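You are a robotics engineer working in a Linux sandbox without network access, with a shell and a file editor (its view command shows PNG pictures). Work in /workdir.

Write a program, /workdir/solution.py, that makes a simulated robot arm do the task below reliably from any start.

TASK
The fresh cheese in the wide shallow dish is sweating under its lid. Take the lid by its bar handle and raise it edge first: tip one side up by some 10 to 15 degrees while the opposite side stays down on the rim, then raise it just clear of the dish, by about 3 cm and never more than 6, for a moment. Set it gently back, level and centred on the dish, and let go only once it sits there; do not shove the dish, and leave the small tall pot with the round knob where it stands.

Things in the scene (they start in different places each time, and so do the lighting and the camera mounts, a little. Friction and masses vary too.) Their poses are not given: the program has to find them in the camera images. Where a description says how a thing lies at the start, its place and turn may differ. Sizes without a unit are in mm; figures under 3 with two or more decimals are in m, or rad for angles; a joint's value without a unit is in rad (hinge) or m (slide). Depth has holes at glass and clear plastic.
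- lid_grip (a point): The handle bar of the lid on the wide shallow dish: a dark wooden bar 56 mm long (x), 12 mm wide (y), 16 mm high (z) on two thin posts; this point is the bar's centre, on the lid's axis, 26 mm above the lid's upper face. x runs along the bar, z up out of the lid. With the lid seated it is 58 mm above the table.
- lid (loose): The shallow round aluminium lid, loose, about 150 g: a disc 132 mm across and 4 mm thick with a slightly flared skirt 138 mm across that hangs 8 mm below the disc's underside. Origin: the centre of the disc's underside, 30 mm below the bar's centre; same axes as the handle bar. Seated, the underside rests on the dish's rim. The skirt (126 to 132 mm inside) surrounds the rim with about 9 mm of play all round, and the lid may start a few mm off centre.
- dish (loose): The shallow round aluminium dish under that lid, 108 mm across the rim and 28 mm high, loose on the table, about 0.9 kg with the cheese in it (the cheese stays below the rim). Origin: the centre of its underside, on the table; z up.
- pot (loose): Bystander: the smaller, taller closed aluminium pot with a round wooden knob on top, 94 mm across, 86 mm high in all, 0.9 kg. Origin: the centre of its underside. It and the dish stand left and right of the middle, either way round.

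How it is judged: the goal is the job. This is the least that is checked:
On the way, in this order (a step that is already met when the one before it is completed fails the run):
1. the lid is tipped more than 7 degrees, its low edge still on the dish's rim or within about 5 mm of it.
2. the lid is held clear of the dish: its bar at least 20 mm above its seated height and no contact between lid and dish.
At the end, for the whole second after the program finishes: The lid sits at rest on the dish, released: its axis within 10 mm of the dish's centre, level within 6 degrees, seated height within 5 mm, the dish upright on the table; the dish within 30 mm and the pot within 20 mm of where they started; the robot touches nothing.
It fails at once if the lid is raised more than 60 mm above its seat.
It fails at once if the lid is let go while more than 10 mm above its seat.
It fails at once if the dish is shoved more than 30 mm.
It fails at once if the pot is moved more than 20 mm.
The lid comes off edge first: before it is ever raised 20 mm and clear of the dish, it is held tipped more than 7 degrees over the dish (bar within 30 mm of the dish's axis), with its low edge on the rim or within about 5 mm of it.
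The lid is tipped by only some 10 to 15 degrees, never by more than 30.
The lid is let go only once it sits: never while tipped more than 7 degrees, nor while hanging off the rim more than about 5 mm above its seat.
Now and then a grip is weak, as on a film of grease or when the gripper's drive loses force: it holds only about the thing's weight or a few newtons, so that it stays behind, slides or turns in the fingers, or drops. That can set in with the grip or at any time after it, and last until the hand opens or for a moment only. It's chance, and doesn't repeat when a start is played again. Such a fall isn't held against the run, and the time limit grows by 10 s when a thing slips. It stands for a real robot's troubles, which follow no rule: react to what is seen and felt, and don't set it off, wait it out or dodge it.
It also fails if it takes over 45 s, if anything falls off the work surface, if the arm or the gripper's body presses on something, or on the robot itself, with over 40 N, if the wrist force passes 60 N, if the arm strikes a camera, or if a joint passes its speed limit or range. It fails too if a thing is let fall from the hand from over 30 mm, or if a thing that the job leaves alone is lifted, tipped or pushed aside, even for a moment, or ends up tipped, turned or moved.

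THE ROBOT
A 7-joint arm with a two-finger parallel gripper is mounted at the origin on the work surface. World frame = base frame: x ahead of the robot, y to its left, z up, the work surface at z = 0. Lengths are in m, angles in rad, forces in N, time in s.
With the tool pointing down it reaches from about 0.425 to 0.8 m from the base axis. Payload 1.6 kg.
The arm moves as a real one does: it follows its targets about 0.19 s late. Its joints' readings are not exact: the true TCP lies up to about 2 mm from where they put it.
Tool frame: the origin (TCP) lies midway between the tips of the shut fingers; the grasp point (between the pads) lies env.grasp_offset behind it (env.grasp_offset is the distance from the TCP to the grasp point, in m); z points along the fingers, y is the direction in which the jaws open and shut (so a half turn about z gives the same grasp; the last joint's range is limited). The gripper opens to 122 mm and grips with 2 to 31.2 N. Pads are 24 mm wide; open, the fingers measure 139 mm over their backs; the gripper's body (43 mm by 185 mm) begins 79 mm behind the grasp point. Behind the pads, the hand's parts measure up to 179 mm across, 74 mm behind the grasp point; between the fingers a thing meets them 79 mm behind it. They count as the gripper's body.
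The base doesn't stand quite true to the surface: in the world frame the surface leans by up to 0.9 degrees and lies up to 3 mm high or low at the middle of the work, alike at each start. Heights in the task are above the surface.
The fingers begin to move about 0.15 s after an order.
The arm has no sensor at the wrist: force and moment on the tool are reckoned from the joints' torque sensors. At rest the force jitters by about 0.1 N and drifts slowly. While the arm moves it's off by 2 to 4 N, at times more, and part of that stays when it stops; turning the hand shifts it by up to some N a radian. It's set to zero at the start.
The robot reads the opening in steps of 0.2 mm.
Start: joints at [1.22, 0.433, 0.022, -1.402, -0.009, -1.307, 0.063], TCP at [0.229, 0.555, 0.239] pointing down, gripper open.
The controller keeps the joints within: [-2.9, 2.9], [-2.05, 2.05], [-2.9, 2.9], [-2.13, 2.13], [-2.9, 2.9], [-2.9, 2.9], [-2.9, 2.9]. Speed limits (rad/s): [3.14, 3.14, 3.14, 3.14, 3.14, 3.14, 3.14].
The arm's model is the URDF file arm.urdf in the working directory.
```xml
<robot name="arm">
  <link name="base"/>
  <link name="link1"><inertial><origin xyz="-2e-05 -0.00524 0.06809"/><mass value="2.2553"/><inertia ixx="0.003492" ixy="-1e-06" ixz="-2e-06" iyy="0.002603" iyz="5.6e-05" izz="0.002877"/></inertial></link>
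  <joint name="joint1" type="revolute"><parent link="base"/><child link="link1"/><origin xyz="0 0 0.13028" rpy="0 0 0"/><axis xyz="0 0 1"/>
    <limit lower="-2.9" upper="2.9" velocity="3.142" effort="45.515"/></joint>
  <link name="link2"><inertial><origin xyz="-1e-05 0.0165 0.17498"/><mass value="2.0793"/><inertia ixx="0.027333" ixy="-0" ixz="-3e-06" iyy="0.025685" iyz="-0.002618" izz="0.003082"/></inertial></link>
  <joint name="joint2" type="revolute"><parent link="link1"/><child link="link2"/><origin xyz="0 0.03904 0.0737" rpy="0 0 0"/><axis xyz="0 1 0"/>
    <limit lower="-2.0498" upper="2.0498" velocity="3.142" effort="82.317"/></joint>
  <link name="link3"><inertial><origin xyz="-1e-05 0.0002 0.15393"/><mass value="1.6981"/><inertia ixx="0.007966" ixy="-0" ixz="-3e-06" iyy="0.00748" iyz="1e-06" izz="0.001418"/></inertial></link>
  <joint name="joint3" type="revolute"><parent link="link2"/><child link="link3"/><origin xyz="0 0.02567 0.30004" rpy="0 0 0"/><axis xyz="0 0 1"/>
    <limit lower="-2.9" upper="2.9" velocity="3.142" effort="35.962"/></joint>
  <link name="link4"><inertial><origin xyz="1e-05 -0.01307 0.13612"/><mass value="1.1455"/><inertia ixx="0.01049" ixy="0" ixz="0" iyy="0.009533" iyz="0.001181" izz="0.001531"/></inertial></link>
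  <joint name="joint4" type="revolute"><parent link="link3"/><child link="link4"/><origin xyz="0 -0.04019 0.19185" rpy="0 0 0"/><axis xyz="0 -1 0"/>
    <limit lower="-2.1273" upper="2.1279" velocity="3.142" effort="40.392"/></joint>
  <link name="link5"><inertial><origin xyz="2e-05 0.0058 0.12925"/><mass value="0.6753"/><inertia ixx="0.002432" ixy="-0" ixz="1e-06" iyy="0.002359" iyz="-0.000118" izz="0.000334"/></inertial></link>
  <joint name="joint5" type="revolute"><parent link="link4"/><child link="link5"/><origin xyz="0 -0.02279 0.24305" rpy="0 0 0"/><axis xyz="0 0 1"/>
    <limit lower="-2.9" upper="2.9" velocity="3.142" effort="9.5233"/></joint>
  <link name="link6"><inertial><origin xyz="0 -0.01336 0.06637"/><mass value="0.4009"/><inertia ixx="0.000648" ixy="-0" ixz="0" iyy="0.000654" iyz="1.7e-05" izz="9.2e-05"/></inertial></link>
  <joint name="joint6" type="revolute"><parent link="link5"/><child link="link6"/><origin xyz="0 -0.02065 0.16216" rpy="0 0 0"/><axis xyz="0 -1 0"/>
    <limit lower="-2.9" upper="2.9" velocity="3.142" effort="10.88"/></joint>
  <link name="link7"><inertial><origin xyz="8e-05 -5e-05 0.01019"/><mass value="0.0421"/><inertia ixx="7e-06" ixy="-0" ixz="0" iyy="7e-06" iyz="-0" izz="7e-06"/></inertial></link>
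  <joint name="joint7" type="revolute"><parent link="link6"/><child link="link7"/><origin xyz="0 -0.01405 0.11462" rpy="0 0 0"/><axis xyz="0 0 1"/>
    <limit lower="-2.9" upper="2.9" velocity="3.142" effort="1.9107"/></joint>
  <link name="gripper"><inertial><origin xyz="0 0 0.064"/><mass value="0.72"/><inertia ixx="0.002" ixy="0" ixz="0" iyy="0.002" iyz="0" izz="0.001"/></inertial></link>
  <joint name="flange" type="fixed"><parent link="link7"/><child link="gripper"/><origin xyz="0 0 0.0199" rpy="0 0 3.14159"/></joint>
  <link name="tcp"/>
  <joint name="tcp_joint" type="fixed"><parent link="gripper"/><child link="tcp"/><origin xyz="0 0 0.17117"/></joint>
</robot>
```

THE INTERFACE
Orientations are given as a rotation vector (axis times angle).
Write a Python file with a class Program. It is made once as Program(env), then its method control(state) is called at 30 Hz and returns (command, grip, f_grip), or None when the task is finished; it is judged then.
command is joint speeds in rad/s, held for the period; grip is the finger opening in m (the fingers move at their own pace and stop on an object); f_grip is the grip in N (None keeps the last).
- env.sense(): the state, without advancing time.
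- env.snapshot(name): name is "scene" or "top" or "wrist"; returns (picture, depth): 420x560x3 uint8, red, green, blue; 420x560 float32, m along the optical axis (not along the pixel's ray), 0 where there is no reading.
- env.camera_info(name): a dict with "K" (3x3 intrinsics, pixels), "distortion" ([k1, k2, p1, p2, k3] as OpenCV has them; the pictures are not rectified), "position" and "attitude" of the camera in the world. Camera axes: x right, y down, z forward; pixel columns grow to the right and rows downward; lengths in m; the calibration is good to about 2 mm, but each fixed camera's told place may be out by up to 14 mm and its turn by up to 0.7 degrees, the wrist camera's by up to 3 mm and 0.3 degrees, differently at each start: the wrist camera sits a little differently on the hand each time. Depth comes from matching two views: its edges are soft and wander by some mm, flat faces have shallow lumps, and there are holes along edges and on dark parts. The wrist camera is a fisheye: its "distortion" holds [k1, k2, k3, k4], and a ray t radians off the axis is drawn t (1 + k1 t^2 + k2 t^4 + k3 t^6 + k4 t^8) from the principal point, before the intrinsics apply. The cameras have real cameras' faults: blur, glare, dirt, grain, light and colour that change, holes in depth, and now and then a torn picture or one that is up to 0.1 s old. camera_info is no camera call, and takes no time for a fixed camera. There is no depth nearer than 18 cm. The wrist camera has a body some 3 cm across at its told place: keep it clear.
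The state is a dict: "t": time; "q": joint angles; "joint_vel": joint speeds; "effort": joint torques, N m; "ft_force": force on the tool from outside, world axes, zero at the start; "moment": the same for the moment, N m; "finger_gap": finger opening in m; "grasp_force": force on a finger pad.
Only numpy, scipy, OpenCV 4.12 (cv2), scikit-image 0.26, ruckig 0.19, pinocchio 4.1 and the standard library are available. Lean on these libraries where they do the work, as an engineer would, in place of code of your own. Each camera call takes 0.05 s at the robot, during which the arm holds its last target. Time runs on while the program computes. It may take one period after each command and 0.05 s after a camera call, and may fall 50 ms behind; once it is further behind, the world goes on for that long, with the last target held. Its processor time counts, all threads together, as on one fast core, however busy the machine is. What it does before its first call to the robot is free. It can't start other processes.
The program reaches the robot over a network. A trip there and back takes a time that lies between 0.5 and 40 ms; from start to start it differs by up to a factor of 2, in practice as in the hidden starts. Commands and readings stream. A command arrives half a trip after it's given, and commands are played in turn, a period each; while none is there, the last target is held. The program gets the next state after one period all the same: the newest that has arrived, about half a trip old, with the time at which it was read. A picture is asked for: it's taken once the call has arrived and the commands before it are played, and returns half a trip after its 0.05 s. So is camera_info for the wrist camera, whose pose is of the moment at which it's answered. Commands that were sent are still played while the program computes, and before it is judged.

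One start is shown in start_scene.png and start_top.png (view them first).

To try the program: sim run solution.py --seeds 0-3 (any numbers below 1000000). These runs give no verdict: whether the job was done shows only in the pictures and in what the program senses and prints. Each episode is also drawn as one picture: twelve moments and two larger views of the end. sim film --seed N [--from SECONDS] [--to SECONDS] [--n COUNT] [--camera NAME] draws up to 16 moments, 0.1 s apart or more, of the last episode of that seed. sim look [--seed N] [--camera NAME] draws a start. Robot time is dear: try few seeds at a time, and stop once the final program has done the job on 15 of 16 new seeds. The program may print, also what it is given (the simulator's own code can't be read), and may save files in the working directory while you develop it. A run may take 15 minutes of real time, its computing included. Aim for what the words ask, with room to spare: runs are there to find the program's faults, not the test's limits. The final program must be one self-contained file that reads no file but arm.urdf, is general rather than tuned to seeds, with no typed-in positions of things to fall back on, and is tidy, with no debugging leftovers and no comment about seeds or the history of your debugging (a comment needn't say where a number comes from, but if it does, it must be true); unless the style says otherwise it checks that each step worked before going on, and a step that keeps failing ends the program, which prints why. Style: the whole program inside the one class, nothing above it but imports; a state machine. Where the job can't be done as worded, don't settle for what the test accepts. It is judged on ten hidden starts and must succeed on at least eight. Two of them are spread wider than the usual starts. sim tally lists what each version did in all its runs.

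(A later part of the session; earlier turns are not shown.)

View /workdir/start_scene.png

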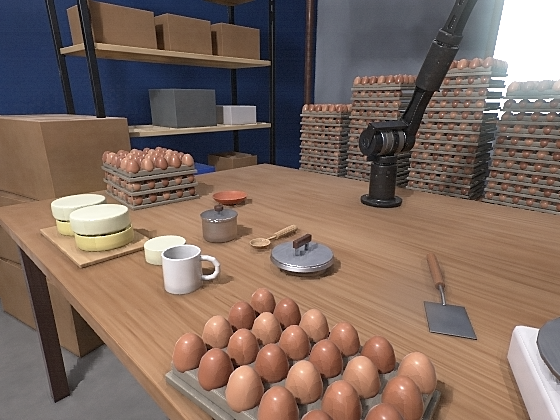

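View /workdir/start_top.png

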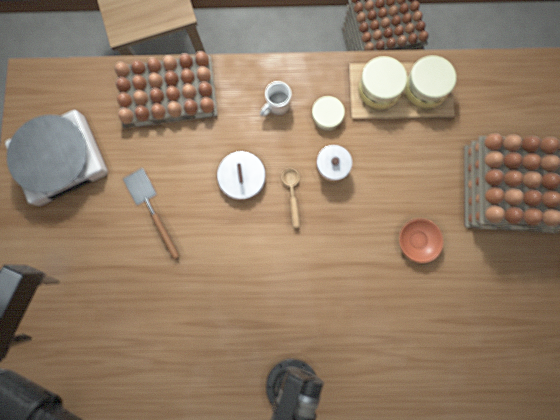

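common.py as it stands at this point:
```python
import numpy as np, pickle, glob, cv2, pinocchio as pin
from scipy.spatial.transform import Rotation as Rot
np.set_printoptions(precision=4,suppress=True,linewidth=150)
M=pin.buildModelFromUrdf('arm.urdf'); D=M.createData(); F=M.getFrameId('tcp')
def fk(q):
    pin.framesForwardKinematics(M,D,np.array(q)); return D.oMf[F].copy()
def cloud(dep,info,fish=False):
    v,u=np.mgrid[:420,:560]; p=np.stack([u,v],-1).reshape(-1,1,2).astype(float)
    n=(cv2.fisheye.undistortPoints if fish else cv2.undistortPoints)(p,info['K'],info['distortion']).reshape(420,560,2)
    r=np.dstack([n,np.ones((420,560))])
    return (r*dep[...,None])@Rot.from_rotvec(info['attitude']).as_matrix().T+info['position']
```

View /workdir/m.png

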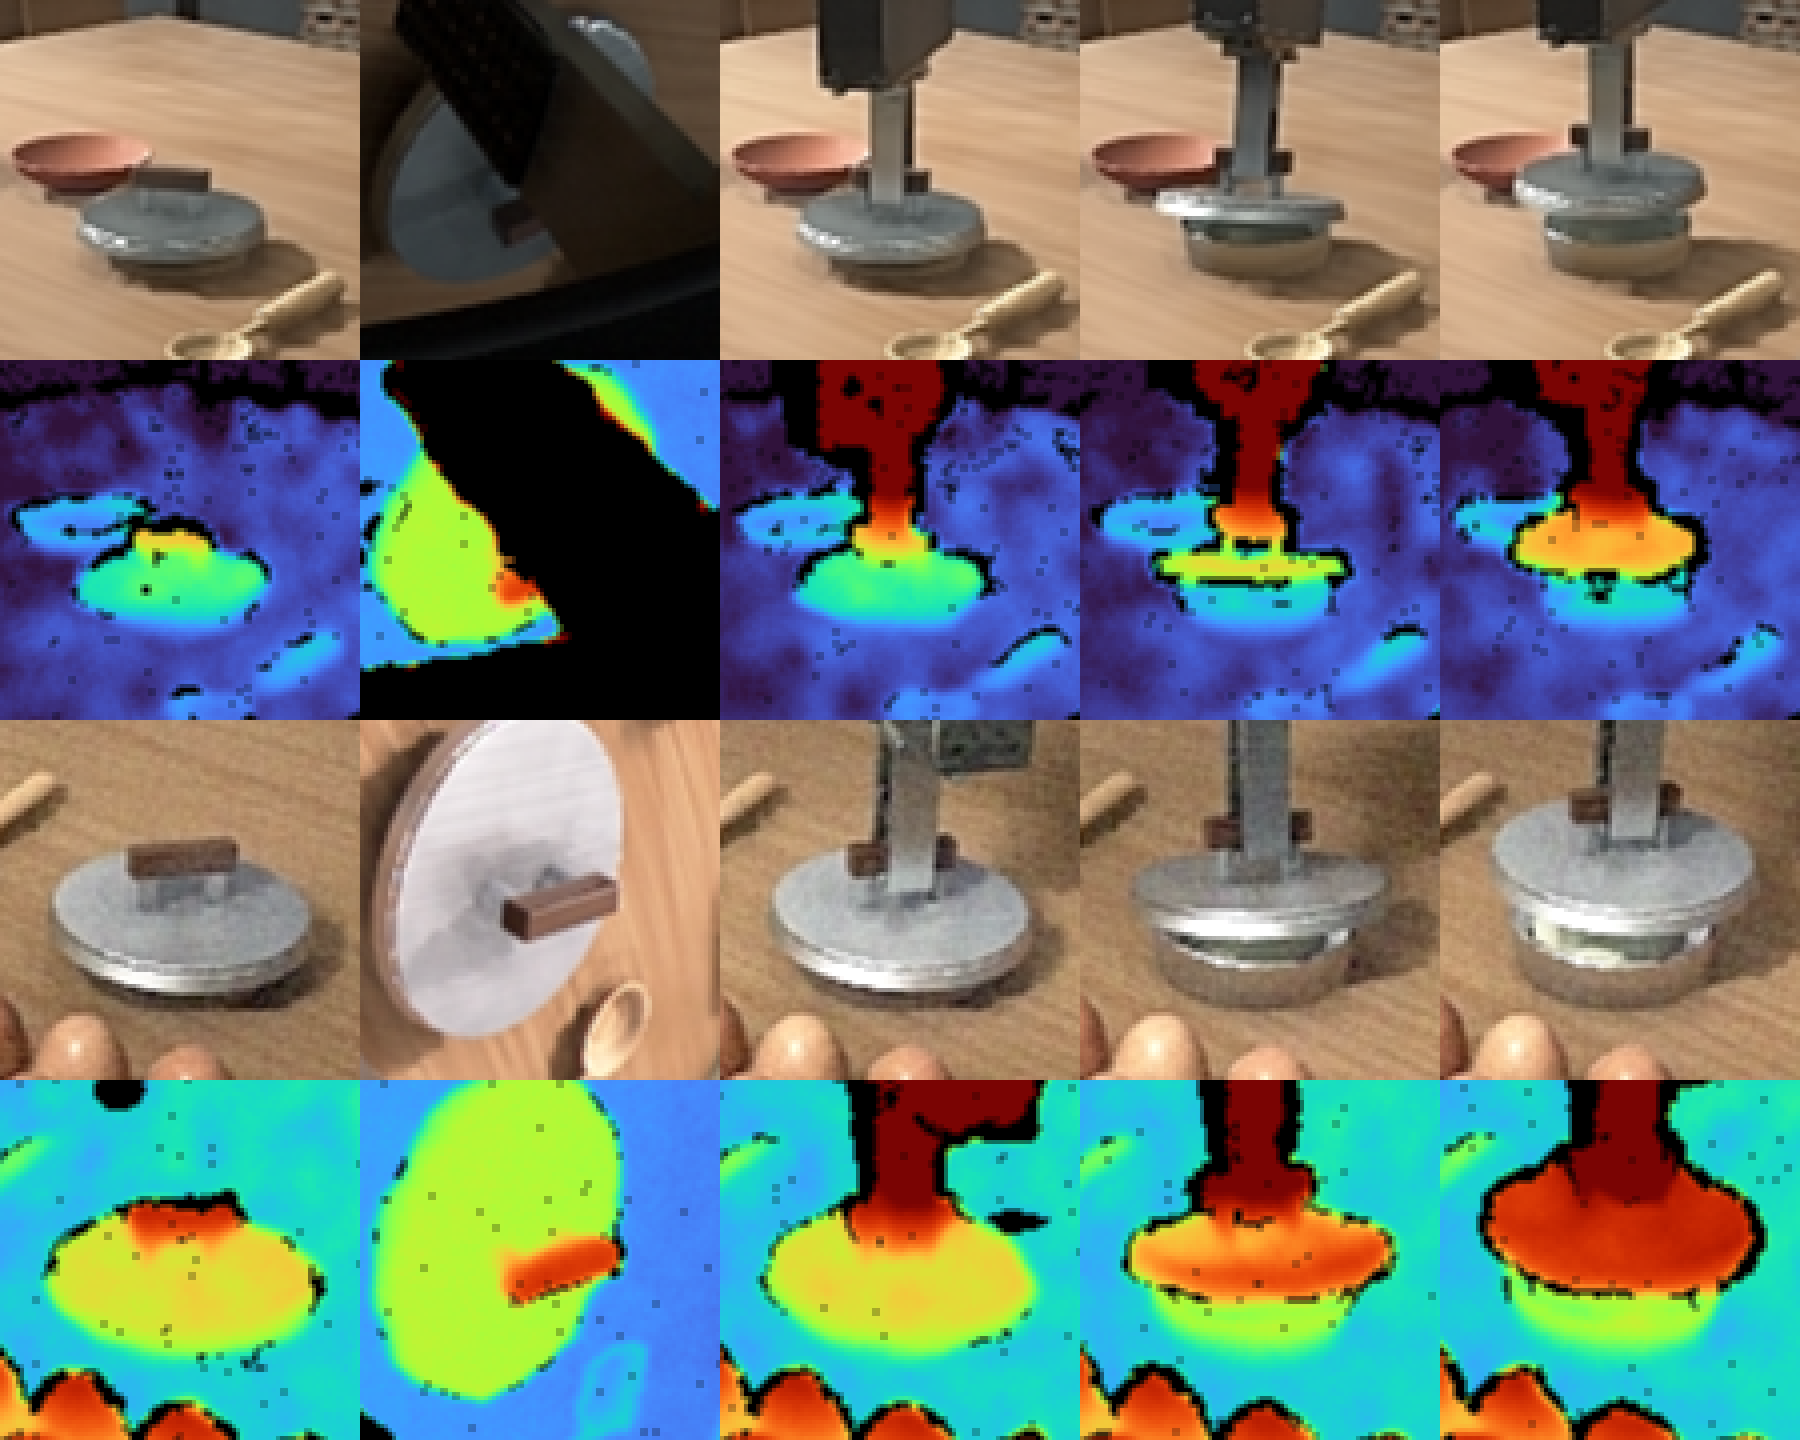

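```bash
cd /workdir; cat > a5.py <<'E'
from common import *
from scipy.optimize import least_squares
rng=np.random.default_rng(0)
def plane(P,tol):
    P=P[::max(1,len(P)//1500)]
    t=P[rng.integers(len(P),size=(60,3))]; n=np.cross(t[:,1]-t[:,0],t[:,2]-t[:,0]); n/=np.linalg.norm(n,axis=1,keepdims=True)+1e-12
    inl=np.abs(P@n.T-(t[:,0]*n).sum(1))<tol; inl[:,np.abs(n[:,2])<.8]=False
    w=inl[:,inl.sum(0).argmax()]
    for _ in range(3):
        m=P[w].mean(0); n=np.linalg.eigh(np.cov(P[w].T))[1][:,0]; n*=np.sign(n[2]); w=np.abs((P-m)@n)<tol
    return m,n,w.mean(),((P[w]-m)@n).std()
def proj(X,i):
    R=Rot.from_rotvec(i['attitude']).as_matrix()
    return cv2.fisheye.projectPoints(((X-i['position'])@R).reshape(-1,1,3),np.zeros(3),np.zeros(3),i['K'],i['distortion'])[0].reshape(*X.shape[:-1],2).astype('f4')
def circ(p,r=None):
    f=lambda x:np.hypot(*(p-x[:2]).T)-(r or x[2])
    o=least_squares(f,[0,0,.068],loss='cauchy',f_scale=.001); return o.x,(abs(o.fun)<.002).mean()
for f in sorted(glob.glob('data/p1*')):
    log,shots=pickle.load(open(f,'rb'))
    c0=fk([s for s in shots if s['tag']=='grip'][0]['st']['q']).translation
    for s in shots:
        if s['cam']!='wrist' or s['tag'][:3]=='obl':continue
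        i=s['info'];P=cloud(s['dep'],i,True);ok=s['dep']>0; d=np.hypot(*(P[...,:2]-c0[:2]).transpose(2,0,1))
        tm,tn,_,tsd=plane(P[ok&(d>.09)&(d<.25)],.002); h=(P-tm)@tn
        m,n,fr,sd=plane(P[ok&(d<.058)&(h>.015)],.0015)
        c=np.r_[c0[:2],m[2]-(c0[:2]-m[:2])@n[:2]/n[2]]
        R=Rot.align_vectors([n],[[0,0,1]])[0].as_matrix()
        a=np.linspace(0,2*np.pi,90,endpoint=False);r=np.arange(.04,.095,.0005);u=np.c_[np.cos(a),np.sin(a)]
        uv=proj(c+(u[:,None]*r[:,None])@R[:,:2].T,i)
        bey=cv2.remap((ok&((P-m)@n<-.012)).astype('u1'),uv,None,cv2.INTER_NEAREST)>0
        g=bey.any(1)&~bey[:,0]; x,q=circ((u*r[bey.argmax(1)][:,None])[g])
        cd=c+R[:,:2]@x[:2]
        r=np.arange(.058,.074,.0004); uv=proj(cd+(u[:,None]*r[:,None])@R[:,:2].T,i)
        S=cv2.remap(cv2.GaussianBlur(s['im'].astype('f4'),(0,0),.8),uv,None,cv2.INTER_LINEAR)
        G=np.linalg.norm(np.gradient(S,axis=1),axis=2); x2,q2=circ(u*r[G.argmax(1)][:,None]); cc=cd+R[:,:2]@x2[:2]
        T=fk(s['st']['q'])
        print('%6s'%s['tag'],'h %.1f tilt'%((cc-tm)@tn*1e3),np.degrees(np.cross(tn,n))[:2].round(1),'tn',np.degrees(tn[:2]).round(2),'sd %.2f'%(sd*1e3),'dep',(cd*1e3).round(1),'%.1f %.2f'%(x[2]*1e3,q),'col',(cc*1e3).round(1)[:2],'%.1f %.2f'%(x2[2]*1e3,q2),'hand',(T.actInv(cc)*1e3).round(1),np.degrees(T.rotation.T@n)[:2].round(1))
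    print([s['st']['q'] for s in shots if s['tag'] in('hover','grip','tip')])
E
python a5.py
```

```text
 hover h 32.7 tilt [ 0. -0.] tn [ 0.62 -0.6 ] sd 0.61 dep [ 415.7 -137.5   31.9] 66.2 0.94 col [ 415.3 -137.1] 65.3 0.97 hand [17.9 -1.1 87.2] [ 0.8 -0.2]
   low h 32.6 tilt [ 0.1 -0. ] tn [ 0.61 -0.59] sd 0.60 dep [ 415.9 -137.9   32. ] 66.6 0.83 col [ 415.3 -137.4] 65.2 0.92 hand [-1.7  0.5 52. ] [ 0.9 -0.2]
around h 32.5 tilt [0.2 0.1] tn [ 0.61 -0.6 ] sd 0.58 dep [ 416.3 -138.5   31.9] 66.5 0.87 col [ 415.3 -137.6] 65.2 0.87 hand [-1.4  0.6 12.1] [ 1.  -0.2]
  grip h 32.4 tilt [0.3 0.1] tn [ 0.59 -0.62] sd 0.57 dep [ 417.7 -137.9   31.8] 66.4 0.93 col [ 416.7 -136.7] 65.2 0.87 hand [-1.1 -1.4 12.2] [ 1.1 -0.1]
   tip h 45.0 tilt [  7.  -11.2] tn [ 0.54 -0.5 ] sd 0.56 dep [ 416.4 -139.2   44.9] 66.4 0.98 col [ 415.3 -138.2] 65.4 0.91 hand [-1.1 -1.1 12.2] [ 1.2 -0. ]
    up h 62.7 tilt [0.5 0.2] tn [ 0.61 -0.58] sd 0.56 dep [ 418.1 -138.4   62.1] 66.3 0.87 col [ 417.  -137.4] 65.2 0.88 hand [-1.1 -1.3 12.2] [ 1.4 -0.1]
  down h 32.3 tilt [0.5 0.2] tn [ 0.61 -0.59] sd 0.56 dep [ 418.6 -138.5   31.7] 66.5 0.94 col [ 417.6 -137.4] 65.1 0.88 hand [-1.1 -1.3 12.2] [ 1.4 -0.2]
   end h 32.6 tilt [-0.  0.] tn [ 0.6  -0.57] sd 0.61 dep [ 418.6 -138.    31.9] 66.3 0.84 col [ 417.7 -137.3] 65.2 0.97 hand [-1.6 -1.5 89.7] [ 0.9 -0.4]
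[array([ 0.4108,  0.4634, -0.8098, -1.914 ,  0.411 , -0.9387,  0.4887]), array([ 0.258 ,  0.5797, -0.682 , -1.9579,  0.5113, -0.7832,  0.3276]), array([ 0.258 ,  0.5797, -0.682 , -1.9579,  0.5113, -0.7832,  0.3276]), array([ 0.0614,  0.4394, -0.566 , -2.063 ,  0.6953, -0.6867,  0.06  ]), array([ 0.0614,  0.4394, -0.566 , -2.063 ,  0.6953, -0.6867,  0.0606])]
 hover h 32.6 tilt [ 0.1 -0. ] tn [ 0.57 -0.76] sd 0.63 dep [557.5 193.8  33.8] 66.6 0.93 col [556.2 193.9] 65.4 0.84 hand [-12.    7.6  85.9] [0.9 0.4]
   low h 32.6 tilt [0. 0.] tn [ 0.54 -0.76] sd 0.60 dep [557.2 193.6  33.8] 66.6 0.94 col [556.1 193.8] 65.3 0.88 hand [-2.  -0.5 52. ] [0.9 0.4]
around h 32.6 tilt [0.  0.1] tn [ 0.54 -0.78] sd 0.59 dep [557.2 192.9  33.8] 66.4 0.88 col [556.2 193.7] 65.3 0.90 hand [-2.6 -0.7 12.1] [0.9 0.3]
  grip h 32.5 tilt [0.1 0.2] tn [ 0.54 -0.76] sd 0.57 dep [556.1 191.3  33.7] 66.3 0.94 col [554.5 192. ] 65.3 0.84 hand [-2.3  1.3 12.3] [1.  0.4]
   tip h 45.4 tilt [10.9 -6.7] tn [ 0.47 -0.72] sd 0.57 dep [555.4 189.4  46.2] 66.4 0.99 col [553.8 190.1] 65.3 0.81 hand [-2.5  1.5 12.2] [1.  0.2]
    up h 62.7 tilt [-0.1  0.3] tn [ 0.54 -0.77] sd 0.56 dep [556.4 190.9  63.9] 66.3 0.85 col [555.2 191.7] 65.3 0.87 hand [-2.3  1.4 12.3] [1.  0.2]
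  down h 32.5 tilt [0.1 0.2] tn [ 0.53 -0.78] sd 0.55 dep [557.  191.3  33.6] 66.5 0.96 col [555.5 191.9] 65.3 0.84 hand [-2.4  1.4 10.4] [1.1 0.3]
   end h 32.6 tilt [0. 0.] tn [ 0.54 -0.78] sd 0.65 dep [556.4 191.6  33.7] 66.4 0.90 col [555.3 192.3] 65.4 0.94 hand [-3.8  1.5 88.4] [1.1 0.3]
[array([ 0.6775,  0.6528, -0.4769, -1.4752,  0.3189, -1.0911,  0.6875]), array([ 0.6742,  0.7151, -0.4521, -1.5797,  0.3639, -0.9338,  0.676 ]), array([ 0.6744,  0.7152, -0.4521, -1.5797,  0.3638, -0.9338,  0.6758]), array([ 0.5534,  0.5883, -0.3606, -1.7337,  0.5293, -0.7461,  0.4567]), array([ 0.5534,  0.5883, -0.3606, -1.7337,  0.5293, -0.7461,  0.4572])]
```

```bash
cd /workdir; cat > solution.py <<'E'
import os
from collections import deque
from types import SimpleNamespace

import cv2
import numpy as np
import pinocchio as pin
from ruckig import InputParameter, Ruckig, Trajectory
from scipy.optimize import least_squares


class Program:
    """Airs the cheese: tips the lid on the dish's rim, raises it and sets it back.

    LOCATE -> INSPECT -> GRASP -> TIP -> RAISE -> LOWER -> RELEASE -> INSPECT -> DONE

    Each state is a generator that yields once per control period and returns the next
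    state. After a slip the lid is set down (LOWER), let go and inspected anew. A lid that
    lies askew or off centre is put right by GRASP -> SHIFT -> LOWER.
    The lid's frame is that of its bar: x along the bar, z up out of the lid.
    """

    # The things
    FACE_RADIUS = 0.066
    FACE_HEIGHT = 0.032
    BAR_OVER_FACE = 0.026
    BAR_OVER_RIM = 0.030
    BAR_SIZE = (0.056, 0.012, 0.016)
    RIM_RADIUS = 0.054

    # The job
    TIP_ANGLE = np.radians(13.0)
    TIP_PRESS = 0.0012          # aimed this far into the rim, so that the low edge stays on it
    RAISE_HEIGHT = 0.031
    SHIFT_HEIGHT = 0.012        # just frees the skirt
    HOVER_HEIGHT = 0.067        # TCP above the bar, for looking
    GRIP_DEPTH = 0.014          # TCP below the bar's centre
    GRIP_FORCE = 25.0
    GAP_LOOK = 0.100
    GAP_OPEN = 0.044
    TOUCH_FORCE = 3.5
    BUMP_FORCE = 8.0
    SLIP_LIMIT = 0.004
    MAX_TRIES = 5

    # The arm
    DT = 1 / 30
    LAG_PERIODS = 6
    TRIM_GAIN = 0.08
    MAX_JOINT_SPEED = 2.0
    DOWN = np.diag([1.0, -1.0, -1.0])

    def __init__(self, env):
        self.env = env
        urdf = "arm.urdf"
        if not os.path.exists(urdf):
            urdf = os.path.join(os.path.dirname(__file__), urdf)
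        self.model = pin.buildModelFromUrdf(urdf)
        self.data = self.model.createData()
        self.tcp = self.model.getFrameId("tcp")
        self.rng = np.random.default_rng(0)
        self.rays = {}

        self.now = env.sense()
        self.q_home = np.array(self.now["q"])
        self.q_ref = self.q_home.copy()
        self.q_sent = self.q_home.copy()
        self.q_trim = np.zeros(7)
        self.past_refs = deque([self.q_ref], maxlen=self.LAG_PERIODS + 1)
        self.forces = deque(maxlen=3)
        self.gap = self.now["finger_gap"]

        self.lid = None         # the lid's pose as last seen
        self.seat = None        # the lid's pose when it sits centred on the dish
        self.held = None        # the lid's pose in the hand
        self.tall = None        # where tall things stand
        self.aired = False      # the lid has been seen tipped and then raised
        self.entries = {}
        self.states = {
            "LOCATE": self._locate, "INSPECT": self._inspect, "GRASP": self._grasp,
            "TIP": self._tip, "RAISE": self._raise, "SHIFT": self._shift,
            "LOWER": self._lower, "RELEASE": self._release,
        }
        self._enter("LOCATE")

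    # ---------------------------------------------------------------- state machine

    def control(self, state):
        self.now = state
        self.forces.append(state["ft_force"][2])
        while self.state in self.states:
            try:
                next(self.steps)
            except StopIteration as end:
                self._enter(end.value)
            else:
                return self._joint_speeds(), self.gap, self.GRIP_FORCE
        return None

    def _enter(self, state):
        self.entries[state] = self.entries.get(state, 0) + 1
        if state in ("LOCATE", "GRASP") and self.entries[state] > self.MAX_TRIES:
            state = self._fail(f"{state} was tried {self.MAX_TRIES} times without success")
        self.state = state
        if state in self.states:
            self.steps = self.states[state]()

    def _say(self, text):
        print(f"{self.now['t']:5.1f} s {self.state}: {text}")

    def _fail(self, why):
        self._say(f"giving up, {why}")
        return "FAILED"

    def _locate(self):
        """Find the lid roughly from above and swing the hand over it."""
        self.lid = self._find_lid_from_top()
        if self.lid is None:
            self._say("no lid in the top picture")
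            yield from self._hold(0.3)
            return "LOCATE"
        x, y, _ = self.lid.translation
        posture = np.r_[np.arctan2(y, x), self.q_home[1:]]
        goal = self._solve(self._hover_pose(), posture)
        if goal is None:
            return self._fail("the lid is out of reach")
        self.gap = self.GAP_LOOK
        start = self.q_ref
        for share in self._profile(np.abs(goal - start).max(), 1.0, 1.6):
            self.q_ref = start + share * (goal - start)
            yield
        return "INSPECT"

    def _inspect(self):
        """Measure the free lid from just above it and decide whether work is left."""
        for _ in range(self.MAX_TRIES):
            self.gap = self.GAP_LOOK
            yield from self._move(self._hover_pose(), 0.15)
            yield from self._hold(0.6)
            expected = self.lid
            if not (yield from self._see_lid(in_hand=False)):
                return self._fail("the wrist camera does not find the lid")
            step = expected.actInv(self.lid)
            if np.linalg.norm(step.translation) < 0.025 and step.rotation[0, 0] > 0.95:
                break
        else:
            return self._fail("the lid is seen in a different place each time")
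        if self.seat is None:
            self.seat = self.lid.copy()
        self.seat.rotation = self._frame(self.seat.rotation[:, 2], self.lid.rotation[:, 0])
        self._say(self._describe())
        if self.aired and self._sits() and self._off_centre() < 0.004:
            self._say("done, the lid is back on the dish")
            return "DONE"
        return "GRASP"

    def _grasp(self):
        """Go down round the bar, shut the fingers and note how the lid lies in them."""
        self.gap = self.GAP_OPEN
        pose = self.lid * pin.SE3(self.DOWN, np.array([0, 0, -self.GRIP_DEPTH]))
        if not (yield from self._move(pose, 0.09, self._pushed(self.BUMP_FORCE))):
            self._say("the fingers met something on the way down")
            return "INSPECT"
        yield from self._hold(0.45)
        self.gap = 0.0
        yield from self._hold(0.7, trim=False)
        if abs(self.now["finger_gap"] - self.BAR_SIZE[1]) > 0.003:
            self._say(f"the fingers stopped at {self.now['finger_gap'] * 1e3:.1f} mm, not on the bar")
            return "RELEASE"
        if not (yield from self._see_lid(in_hand=True)):
            return "RELEASE"
        self._say(self._describe())
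        if self.aired or not self._sits() or self._off_centre() > 0.008:
            return "SHIFT"
        return "TIP"

    def _tip(self):
        """Turn the lid about a tangent of the rim that runs along the bar.

        About this axis the pads hold the bar by its shape and not by friction alone.
        """
        grip = self.held.translation.copy()
        side = min((1, -1), key=self._tip_cost)
        pose = self._tipped_hand(side)
        if not (yield from self._move(pose, 0.022, self._empty)):
            return self._lost()
        yield from self._hold(0.45, trim=False)
        if not (yield from self._see_lid(in_hand=True)):
            return "LOWER"
        edge = -self.lid.actInv(self._pivot(side))[2] - self.BAR_OVER_RIM
        slip = np.linalg.norm(self.held.translation - grip)
        self._say(f"{self._describe()}, low edge {edge * 1e3:.1f} mm over the rim, slip {slip * 1e3:.1f} mm")
        if self._empty():
            return self._lost()
        if not 9.5 < self._tilt() < 17 or edge > 0.003 or slip > self.SLIP_LIMIT:
            self._say("the lid did not follow the hand")
            return "LOWER"
        return "RAISE"

    def _raise(self):
        """Lift the lid clear of the dish, levelling it on the way, and keep it there a moment."""
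        if not (yield from self._move(self._hand_over_seat(self.RAISE_HEIGHT), 0.04, self._empty)):
            return self._lost()
        yield from self._hold(0.6)
        if self._empty():
            return self._lost()
        if (yield from self._see_lid(in_hand=True)):
            self._say(self._describe())
            self.aired = self._height() > 0.024 and self._tilt() < 7
            if self.aired:
                self._find_dish()
            else:
                self._say("the lid did not follow the hand")
        return "LOWER"

    def _shift(self):
        """Lift a badly placed lid just enough to bring it over the middle of the dish."""
        lifted = self._pose(self.q_ref)
        lifted.translation[2] += max(self.SHIFT_HEIGHT - self._height(), 0.0)
        for pose in (lifted, self._hand_over_seat(self.SHIFT_HEIGHT)):
            if not (yield from self._move(pose, 0.03, self._empty)):
                return self._lost()
        yield from self._hold(0.3)
        yield from self._see_lid(in_hand=True)
        return "LOWER"

    def _lower(self):
        """Bring the lid down, level and centred, until the rim is felt and it is seen to sit."""
        for _ in range(self.MAX_TRIES):
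            near = self._hand_over_seat(0.004)
            if (yield from self._move(near, 0.028, self._pushed(self.BUMP_FORCE), self._empty)):
                yield from self._hold(0.3)
                below = self._hand_over_seat(-0.0025)
                yield from self._move(below, 0.006, self._pushed(self.TOUCH_FORCE), self._empty)
            if self._empty():
                return self._lost()
            yield from self._hold(0.3, trim=False)
            if self._empty():
                return self._lost()
            if (yield from self._see_lid(in_hand=True)):
                self._say(self._describe())
                if self._sits():
                    return "RELEASE"
                if self._height() < 0.008 and self._off_centre() > 0.004:
                    return "SHIFT" if self.entries.get("SHIFT", 0) < self.MAX_TRIES else "RELEASE"
        return self._fail("the lid will not sit, so it is not let go")

    def _release(self):
        """Open the fingers and draw them back along their own length."""
        self.gap = self.GAP_OPEN
        for _ in range(45):
            yield
            if self.now["finger_gap"] > self.GAP_OPEN - 0.008:
                break
        else:
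            return self._fail("the fingers do not open")
        self.lid = pin.SE3(self.seat.rotation, self.seat.translation)
        return "INSPECT"

    def _lost(self):
        self._say("the bar has slipped out of the fingers")
        return "RELEASE"

    # ---------------------------------------------------------------- the lid and its seat

    def _height(self):
        return self.seat.actInv(self.lid.translation)[2]

    def _off_centre(self):
        return np.linalg.norm(self.seat.actInv(self.lid.act(np.array([0, 0, -self.BAR_OVER_RIM])))[:2])

    def _tilt(self):
        """The lid's tilt in degrees."""
        return np.degrees(np.arccos(min(self.seat.rotation[:, 2] @ self.lid.rotation[:, 2], 1.0)))

    def _sits(self):
        return abs(self._height()) < 0.0025 and self._tilt() < 2.5

    def _describe(self):
        return (f"lid {self._height() * 1e3:.1f} mm up, tilted {self._tilt():.1f} deg, "
                f"{self._off_centre() * 1e3:.1f} mm off centre")

    def _hover_pose(self):
        rotation = self._frame(np.array([0, 0, 1.0]), self.lid.rotation[:, 0]) @ self.DOWN
        return pin.SE3(rotation, self.lid.translation + [0, 0, self.HOVER_HEIGHT])

    def _hand_over_seat(self, height):
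        """The hand's pose that holds the lid level and centred, this high above its seat."""
        return self.seat * pin.SE3(np.eye(3), np.array([0, 0, height])) * self.held.inverse()

    def _pivot(self, side):
        return self.seat.act(np.array([0, -side * self.RIM_RADIUS, -self.BAR_OVER_RIM]))

    def _tipped_hand(self, side):
        """The hand's pose with the lid's +y (side 1) or -y (side -1) edge raised."""
        hand = self._pose(self.q_ref)
        # The bar lies midway between the pads: what is seen of an offset is the camera's error.
        pivot = self._pivot(side) - self.held.translation[1] * hand.rotation[:, 1]
        turn = pin.exp3(side * self.TIP_ANGLE * self.seat.rotation[:, 0])
        return pin.SE3(turn, pivot - turn @ pivot - [0, 0, self.TIP_PRESS]) * hand

    def _tip_cost(self, side):
        """Lean the hand away from tall things, and else so that the elbow stays in mid range."""
        q = self._solve(self._tipped_hand(side), self.q_ref)
        if q is None:
            return np.inf
        crowded = np.linalg.norm(self.tall - self._pivot(side)[:2], axis=1) < 0.11
        return abs(q[3] - self.q_home[3]) + (crowded.sum() > 20)

    @staticmethod
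    def _frame(z, x):
        """The rotation with this z axis whose x axis is nearest to x."""
        y = np.cross(z, x)
        y /= np.linalg.norm(y)
        return np.column_stack([np.cross(y, z), y, z])

    # ---------------------------------------------------------------- motion

    def _pose(self, q):
        pin.framesForwardKinematics(self.model, self.data, np.asarray(q))
        return self.data.oMf[self.tcp].copy()

    def _solve(self, pose, q):
        """Joint angles near q that put the TCP at the pose, or None."""
        limit = self.model.upperPositionLimit - 0.03
        for _ in range(60):
            at = self._pose(q)
            error = np.r_[pose.translation - at.translation, pin.log3(pose.rotation @ at.rotation.T)]
            if np.abs(error).max() < 1e-5:
                return q
            jac = pin.computeFrameJacobian(self.model, self.data, q, self.tcp, pin.LOCAL_WORLD_ALIGNED)
            step = jac.T @ np.linalg.solve(jac @ jac.T + 1e-5 * np.eye(6), error)
            q = np.clip(q + step * min(1.0, 0.3 / np.abs(step).max()), -limit, limit)
        return q if np.abs(error).max() < 0.002 else None

    def _profile(self, length, speed, acceleration):
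        """The share of a jerk-limited move that is done after each period."""
        if length < 1e-5:
            return []
        move, trajectory = InputParameter(1), Trajectory(1)
        move.current_position, move.target_position = [0.0], [1.0]
        move.max_velocity = [speed / length]
        move.max_acceleration = [acceleration / length]
        move.max_jerk = [6 * acceleration / length]
        Ruckig(1).calculate(move, trajectory)
        times = np.arange(self.DT, trajectory.duration, self.DT)
        return [trajectory.at_time(t)[0][0] for t in times] + [1.0]

    def _move(self, goal, speed, *guards):
        """Move the TCP along a screw to the goal. Stops and returns False if a guard fires."""
        start = self._pose(self.q_ref)
        twist = pin.log6(start.actInv(goal))
        length = max(np.linalg.norm(twist.linear), 0.13 * np.linalg.norm(twist.angular))
        for share in self._profile(length, speed, 3 * speed):
            if any(guard() for guard in guards):
                self.q_ref = self.past_refs[0]
                return False
            q = self._solve(start * pin.exp6(twist * share), self.q_ref)
            if q is not None:
                self.q_ref = q
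            yield
        return True

    def _hold(self, seconds, trim=True):
        """Stay put. With trim, which is for free air only, the arm's sag is taken out."""
        for _ in range(round(seconds / self.DT)):
            if trim:
                self.q_trim += self.TRIM_GAIN * (self.past_refs[0] - self.now["q"])
            yield

    def _pushed(self, force):
        """A guard that fires when the upward force on the tool has grown by this much."""
        rest = np.mean(self.forces)
        return lambda: np.mean(self.forces) > rest + force

    def _empty(self):
        return self.now["finger_gap"] < 0.6 * self.BAR_SIZE[1]

    def _joint_speeds(self):
        self.past_refs.append(self.q_ref)
        speeds = (self.q_ref + self.q_trim - self.q_sent) / self.DT
        speeds = np.clip(speeds, -self.MAX_JOINT_SPEED, self.MAX_JOINT_SPEED)
        self.q_sent += speeds * self.DT
        return speeds

    # ---------------------------------------------------------------- vision

    def _view(self, name):
        """A picture with its camera and the world point of every pixel (NaN without depth)."""
        picture, depth = self.env.snapshot(name)
        info = self.env.camera_info(name)
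        lens = cv2.fisheye if name == "wrist" else cv2
        intrinsics = np.asarray(info["K"], float), np.asarray(info["distortion"], float)
        if name not in self.rays:
            pixels = np.indices(depth.shape)[::-1].reshape(2, -1).T[:, None].astype(float, order="C")
            flat = lens.undistortPoints(pixels, *intrinsics).reshape(*depth.shape, 2)
            self.rays[name] = np.dstack([flat, np.ones(depth.shape)]).astype(np.float32)
        camera = pin.SE3(pin.exp3(np.asarray(info["attitude"])), np.asarray(info["position"]))
        local = self.rays[name] * np.where(depth > 0, depth, np.nan)[..., None]
        points = cv2.transform(local, camera.homogeneous[:3])
        return SimpleNamespace(picture=picture, points=points, camera=camera, lens=lens, intrinsics=intrinsics)

    @staticmethod
    def _sample(view, image, points, method=cv2.INTER_NEAREST):
        """An image's values where a two-dimensional array of world points appears in the view."""
        local = (points - view.camera.translation) @ view.camera.rotation
        pixels, _ = view.lens.projectPoints(local.reshape(-1, 1, 3), np.zeros(3), np.zeros(3), *view.intrinsics)
        pixels = pixels.reshape(*points.shape[:2], 2).astype(np.float32)
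        return cv2.remap(image, pixels, None, method, borderMode=cv2.BORDER_REPLICATE)

    def _fit_plane(self, points, tolerance):
        """(point, upward normal) of the roughly level plane that most points lie on, or None."""
        if len(points) < 150:
            return None
        points = points[::1 + len(points) // 2000].astype(float)
        a, b, c = points[self.rng.integers(len(points), size=(3, 80))]
        normals = np.cross(b - a, c - a)
        normals /= np.linalg.norm(normals, axis=1, keepdims=True) + 1e-12
        on = np.abs(points @ normals.T - (a * normals).sum(axis=1)) < tolerance
        on[:, np.abs(normals[:, 2]) < 0.8] = False
        on = on[:, on.sum(axis=0).argmax()]
        for _ in range(3):
            if on.mean() < 0.3:
                return None
            middle = points[on].mean(axis=0)
            normal = np.linalg.eigh(np.cov(points[on].T))[1][:, 0]
            on = np.abs((points - middle) @ normal) < tolerance
        return middle, normal * np.sign(normal[2])

    def _fit_face(self, outline):
        """The centre of the lid's face from points of its outline, or None if they do not fit."""
        if len(outline) < 30:
            return None
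        fit = least_squares(lambda c: np.linalg.norm(outline - c[:2], axis=1) - c[2],
                            [0, 0, self.FACE_RADIUS], loss="cauchy", f_scale=0.0015)
        if abs(fit.x[2] - self.FACE_RADIUS) > 0.005 or np.mean(np.abs(fit.fun) < 0.0025) < 0.55:
            return None
        return fit.x[:2]

    @staticmethod
    def _long_axis(points):
        """A set of plane points' main direction, and its length and width if it were a rectangle."""
        spread, axes = np.linalg.eigh(np.cov(points.T))
        return axes[:, 1], *np.sqrt(12 * spread[::-1])

    def _find_lid_from_top(self):
        """The lid's rough pose: the best match of a disc of its size and height, with a bar on it."""
        corner, cell, shape = np.array([0.2, -0.6]), 0.004, (190, 300)
        points = self._view("top").points.reshape(-1, 3)
        index = (points[:, :2] - corner) / cell
        inside = (index > 0).all(axis=1) & (index < shape).all(axis=1) & (points[:, 2] > -0.06)
        points, index = points[inside], index[inside].astype(int)
        table = self._fit_plane(points[points[:, 2] < 0.04], 0.005)
        if table is None:
            return None
        heights = (points - table[0]) @ table[1]
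        self.tall = points[heights > 0.105, :2]

        seen, level = np.zeros((2, *shape), np.float32)
        np.add.at(seen, tuple(index.T), 1)
        np.add.at(level, tuple(index.T), np.abs(heights - self.FACE_HEIGHT) < 0.011)
        radius = np.hypot(*np.mgrid[-22:23, -22:23]) * cell
        disc, ring = (
            cv2.filter2D(level, -1, mask.astype(np.float32))
            / np.maximum(cv2.filter2D(seen, -1, mask.astype(np.float32)), mask.sum())
            for mask in (radius < self.FACE_RADIUS, (radius > 0.072) & (radius < 0.086)))
        score = disc - ring
        if score.max() < 0.55:
            return None
        centre = corner + (np.array(np.unravel_index(score.argmax(), shape)) + 0.5) * cell

        along = centre
        bar = points[(np.linalg.norm(points[:, :2] - centre, axis=1) < 0.04) & (heights > 0.045), :2]
        if len(bar) > 10:
            along = self._long_axis(bar)[0]
            along *= np.copysign(1.0, along @ centre)
        z = table[0][2] + (table[0][:2] - centre) @ table[1][:2] / table[1][2]
        position = np.r_[centre, z + self.FACE_HEIGHT + self.BAR_OVER_FACE]
        return pin.SE3(self._frame(table[1], np.r_[along, 0]), position)

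    def _see_lid(self, in_hand):
        """Update the lid's pose, and its pose in the hand, from the wrist camera. True if seen."""
        for _ in range(3):
            view = self._view("wrist")
            hand = self._pose(self.env.sense()["q"])
            expected = hand * pin.SE3(self.DOWN, np.array([0, 0, -self.GRIP_DEPTH])) if in_hand else self.lid
            lid = self._measure_disc(view, expected)
            if lid is not None and not in_hand:
                lid = self._measure_bar(view, lid)
            if lid is not None:
                self.lid = lid
                if in_hand:
                    # The pads square the bar, so that it can only turn about the jaws' axis.
                    up = hand.rotation.T @ lid.rotation[:, 2] * [1, 0, 1]
                    rotation = self._frame(up / np.linalg.norm(up), np.array([1.0, 0, 0]))
                    self.held = pin.SE3(rotation, hand.actInv(lid.translation))
                return True
            yield from self._hold(0.1, trim=False)
        self._say("the lid is not seen")
        return False

    def _measure_disc(self, view, expected):
        """The lid's pose, but for its turn about its own axis, from its face and outline; or None."""
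        points = view.points.reshape(-1, 3)
        centre = expected.act(np.array([0, 0, -self.BAR_OVER_FACE]))
        distance = np.linalg.norm(points[:, :2] - centre[:2], axis=1)
        table = self._fit_plane(points[(distance > 0.085) & (distance < 0.2)], 0.002)
        if table is None:
            return None
        near = points[distance < self.FACE_RADIUS]
        face = self._fit_plane(near[(near - table[0]) @ table[1] > 0.015], 0.0015)
        if face is None:
            return None
        on_face, normal = face
        centre += (on_face - centre) @ normal * normal
        rotation = self._frame(normal, expected.rotation[:, 0])
        angles = np.linspace(0, 2 * np.pi, 90, endpoint=False)
        spokes = np.c_[np.cos(angles), np.sin(angles)]

        def along_spokes(image, radii, method):
            return self._sample(view, image, centre + (spokes[:, None] * radii[:, None]) @ rotation[:, :2].T, method)

        # Roughly: where each spoke first meets something that lies well below the face.
        radii = np.arange(0.025, 0.11, 0.001)
        below = (along_spokes(view.points, radii, cv2.INTER_NEAREST) - on_face) @ normal < -0.012
        shift = self._fit_face((spokes * radii[below.argmax(axis=1), None])[below.any(axis=1)])
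        if shift is None:
            return None
        centre += rotation[:, :2] @ shift

        # Finely: where the colour changes most, if that gives a circle too.
        radii = self.FACE_RADIUS + np.arange(-0.007, 0.007, 0.0004)
        colours = along_spokes(cv2.GaussianBlur(view.picture.astype(np.float32), (0, 0), 0.8), radii, cv2.INTER_LINEAR)
        change = np.linalg.norm(np.gradient(colours, axis=1), axis=2)
        shift = self._fit_face(spokes * radii[change.argmax(axis=1), None])
        if shift is not None and np.linalg.norm(shift) < 0.003:
            centre += rotation[:, :2] @ shift
        return pin.SE3(rotation, centre + self.BAR_OVER_FACE * normal)

    def _measure_bar(self, view, lid):
        """The lid's pose turned so that x runs along the bar, or None if no bar is seen."""
        grid = np.dstack(np.mgrid[-0.04:0.04:0.001, -0.04:0.04:0.001])
        top = lid.act(np.array([0, 0, self.BAR_SIZE[2] / 2]))
        points = self._sample(view, view.points, top + grid @ lid.rotation[:, :2].T)
        # The dark bar may have no depth, so all counts that is not known to be the face.
        raised = ~((points - top) @ lid.rotation[:, 2] < -0.017) & (np.linalg.norm(grid, axis=2) < 0.036)
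        count, labels, stats, _ = cv2.connectedComponentsWithStats(raised.astype(np.uint8), connectivity=4)
        if count < 2 or stats[1:, cv2.CC_STAT_AREA].max() < 300:
            return None
        along, length, width = self._long_axis(grid[labels == 1 + stats[1:, cv2.CC_STAT_AREA].argmax()])
        if length < 0.045 or width > 0.026:
            return None
        along = lid.rotation[:, :2] @ along * np.copysign(1.0, along[0])
        return pin.SE3(self._frame(lid.rotation[:, 2], along), lid.translation)

    def _find_dish(self):
        pass
E
cat > mkdev.py <<'E'
import sys
src=open('solution.py').read()
extra=open(sys.argv[1]).read() if len(sys.argv)>1 else 'class Program(Logged): pass\n'
open('dev.py','w').write(src+'''
import pickle,time
Base=Program
class Logged(Base):
    def __init__(s,env):
        s.log=[];s.shots=[];s.tag=None
        snap=env.snapshot; s.snap=snap
        class E:
            grasp_offset=env.grasp_offset
            def sense(e): return env.sense()
            def snapshot(e,n): e.last=snap(n); return e.last
            def camera_info(e,n):
                i=env.camera_info(n)
                s.shots.append(dict(tag=s.tag or s.state,cam=n,im=e.last[0],dep=e.last[1],info=i,st=env.sense(),
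                  lid=None if s.lid is None else s.lid.homogeneous,seat=None if s.seat is None else s.seat.homogeneous)); return i
        super().__init__(E())
    def control(s,st):
        r=super().control(st)
        s.log.append(dict(st,qref=s.q_ref.copy(),state=s.state))
        if r is None:
            f='data/d_%.3f_%.3f.pkl'%tuple(s.shots[0]['info']['position'][:2]); print(f)
            pickle.dump((s.log,s.shots),open(f,'wb'))
        return r
'''+extra)
E
cat > gt.py <<'E'
class Program(Logged):
    def _grasp(s):
        s.tag='seated'
        for _ in range(2): s._view('scene')
        s.tag=None
        return (yield from super()._grasp())
    def _raise(s):
        r=yield from super()._raise()
        if r=='LOWER' and s.aired:
            s.tag='raised'
            for _ in range(2): s._view('scene')
            P=s._pose(s.q_ref)
            yield from s._move(P*pin.SE3(np.eye(3),np.array([-.04,0,0])),.08); yield from s._hold(.5)
            s.tag='gt'; s._view('wrist'); s.tag=None
            yield from s._move(P,.08); yield from s._hold(.2)
        return r
E
python mkdev.py gt.py; sim run dev.py --seeds 2-4
```

```text
seed 2: ran (19.16 s, 0.14 s of it while the program computed)
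  peaks (forces smoothed over 0.04 s; joint_speed as a share of its limit): {'wrist_N': 9.77, 'joint_speed': 0.31}
  printed:
      2.4 s INSPECT: lid 0.0 mm up, tilted 0.0 deg, 0.0 mm off centre
      5.2 s GRASP: lid 0.3 mm up, tilted 0.3 deg, 1.3 mm off centre
      7.6 s TIP: lid 10.4 mm up, tilted 12.3 deg, 1.0 mm off centre, low edge -0.5 mm over the rim, slip 0.2 mm
      9.5 s RAISE: lid 30.9 mm up, tilted 0.6 deg, 0.8 mm off centre
     15.7 s LOWER: lid 0.4 mm up, tilted 0.2 deg, 0.3 mm off centre
     17.7 s INSPECT: lid 0.3 mm up, tilted 0.1 deg, 0.5 mm off centre
     17.7 s INSPECT: done, the lid is back on the dish
    data/d_0.346_0.034.pkl
seed 3: ran (20.08 s, 0.08 s of it while the program computed)
  peaks (forces smoothed over 0.04 s; joint_speed as a share of its limit): {'wrist_N': 5.32, 'joint_speed': 0.32}
  printed:
      3.3 s INSPECT: lid 0.0 mm up, tilted 0.0 deg, 0.0 mm off centre
      6.2 s GRASP: lid 0.3 mm up, tilted 0.2 deg, 0.7 mm off centre
      8.6 s TIP: lid 10.1 mm up, tilted 12.8 deg, 2.6 mm off centre, low edge -0.8 mm over the rim, slip 0.2 mm
     10.5 s RAISE: lid 31.3 mm up, tilted 0.2 deg, 2.8 mm off centre
     16.7 s LOWER: lid 0.3 mm up, tilted 0.1 deg, 2.2 mm off centre
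     18.7 s INSPECT: lid 0.3 mm up, tilted 0.2 deg, 2.3 mm off centre
     18.7 s INSPECT: done, the lid is back on the dish
    data/d_0.358_0.018.pkl
seed 4: ran (18.94 s, 0.13 s of it while the program computed)
  peaks (forces smoothed over 0.04 s; joint_speed as a share of its limit): {'wrist_N': 5.98, 'joint_speed': 0.32}
  printed:
      2.8 s INSPECT: lid 0.0 mm up, tilted 0.0 deg, 0.0 mm off centre
      5.4 s GRASP: lid 0.7 mm up, tilted 0.1 deg, 1.2 mm off centre
      7.8 s TIP: lid 11.4 mm up, tilted 12.5 deg, 1.6 mm off centre, low edge 0.5 mm over the rim, slip 0.3 mm
      9.7 s RAISE: lid 31.9 mm up, tilted 0.3 deg, 0.4 mm off centre
     15.5 s LOWER: lid 1.5 mm up, tilted 1.3 deg, 0.5 mm off centre
     17.5 s INSPECT: lid 0.2 mm up, tilted 0.1 deg, 0.6 mm off centre
     17.5 s INSPECT: done, the lid is back on the dish
    data/d_0.330_0.007.pkl
seed 2 drawn, picture: /workdir/pics/film_9_2.png
seed 3 drawn, picture: /workdir/pics/film_9_3.png
seed 4 drawn, picture: /workdir/pics/film_9_4.png
3 run
```

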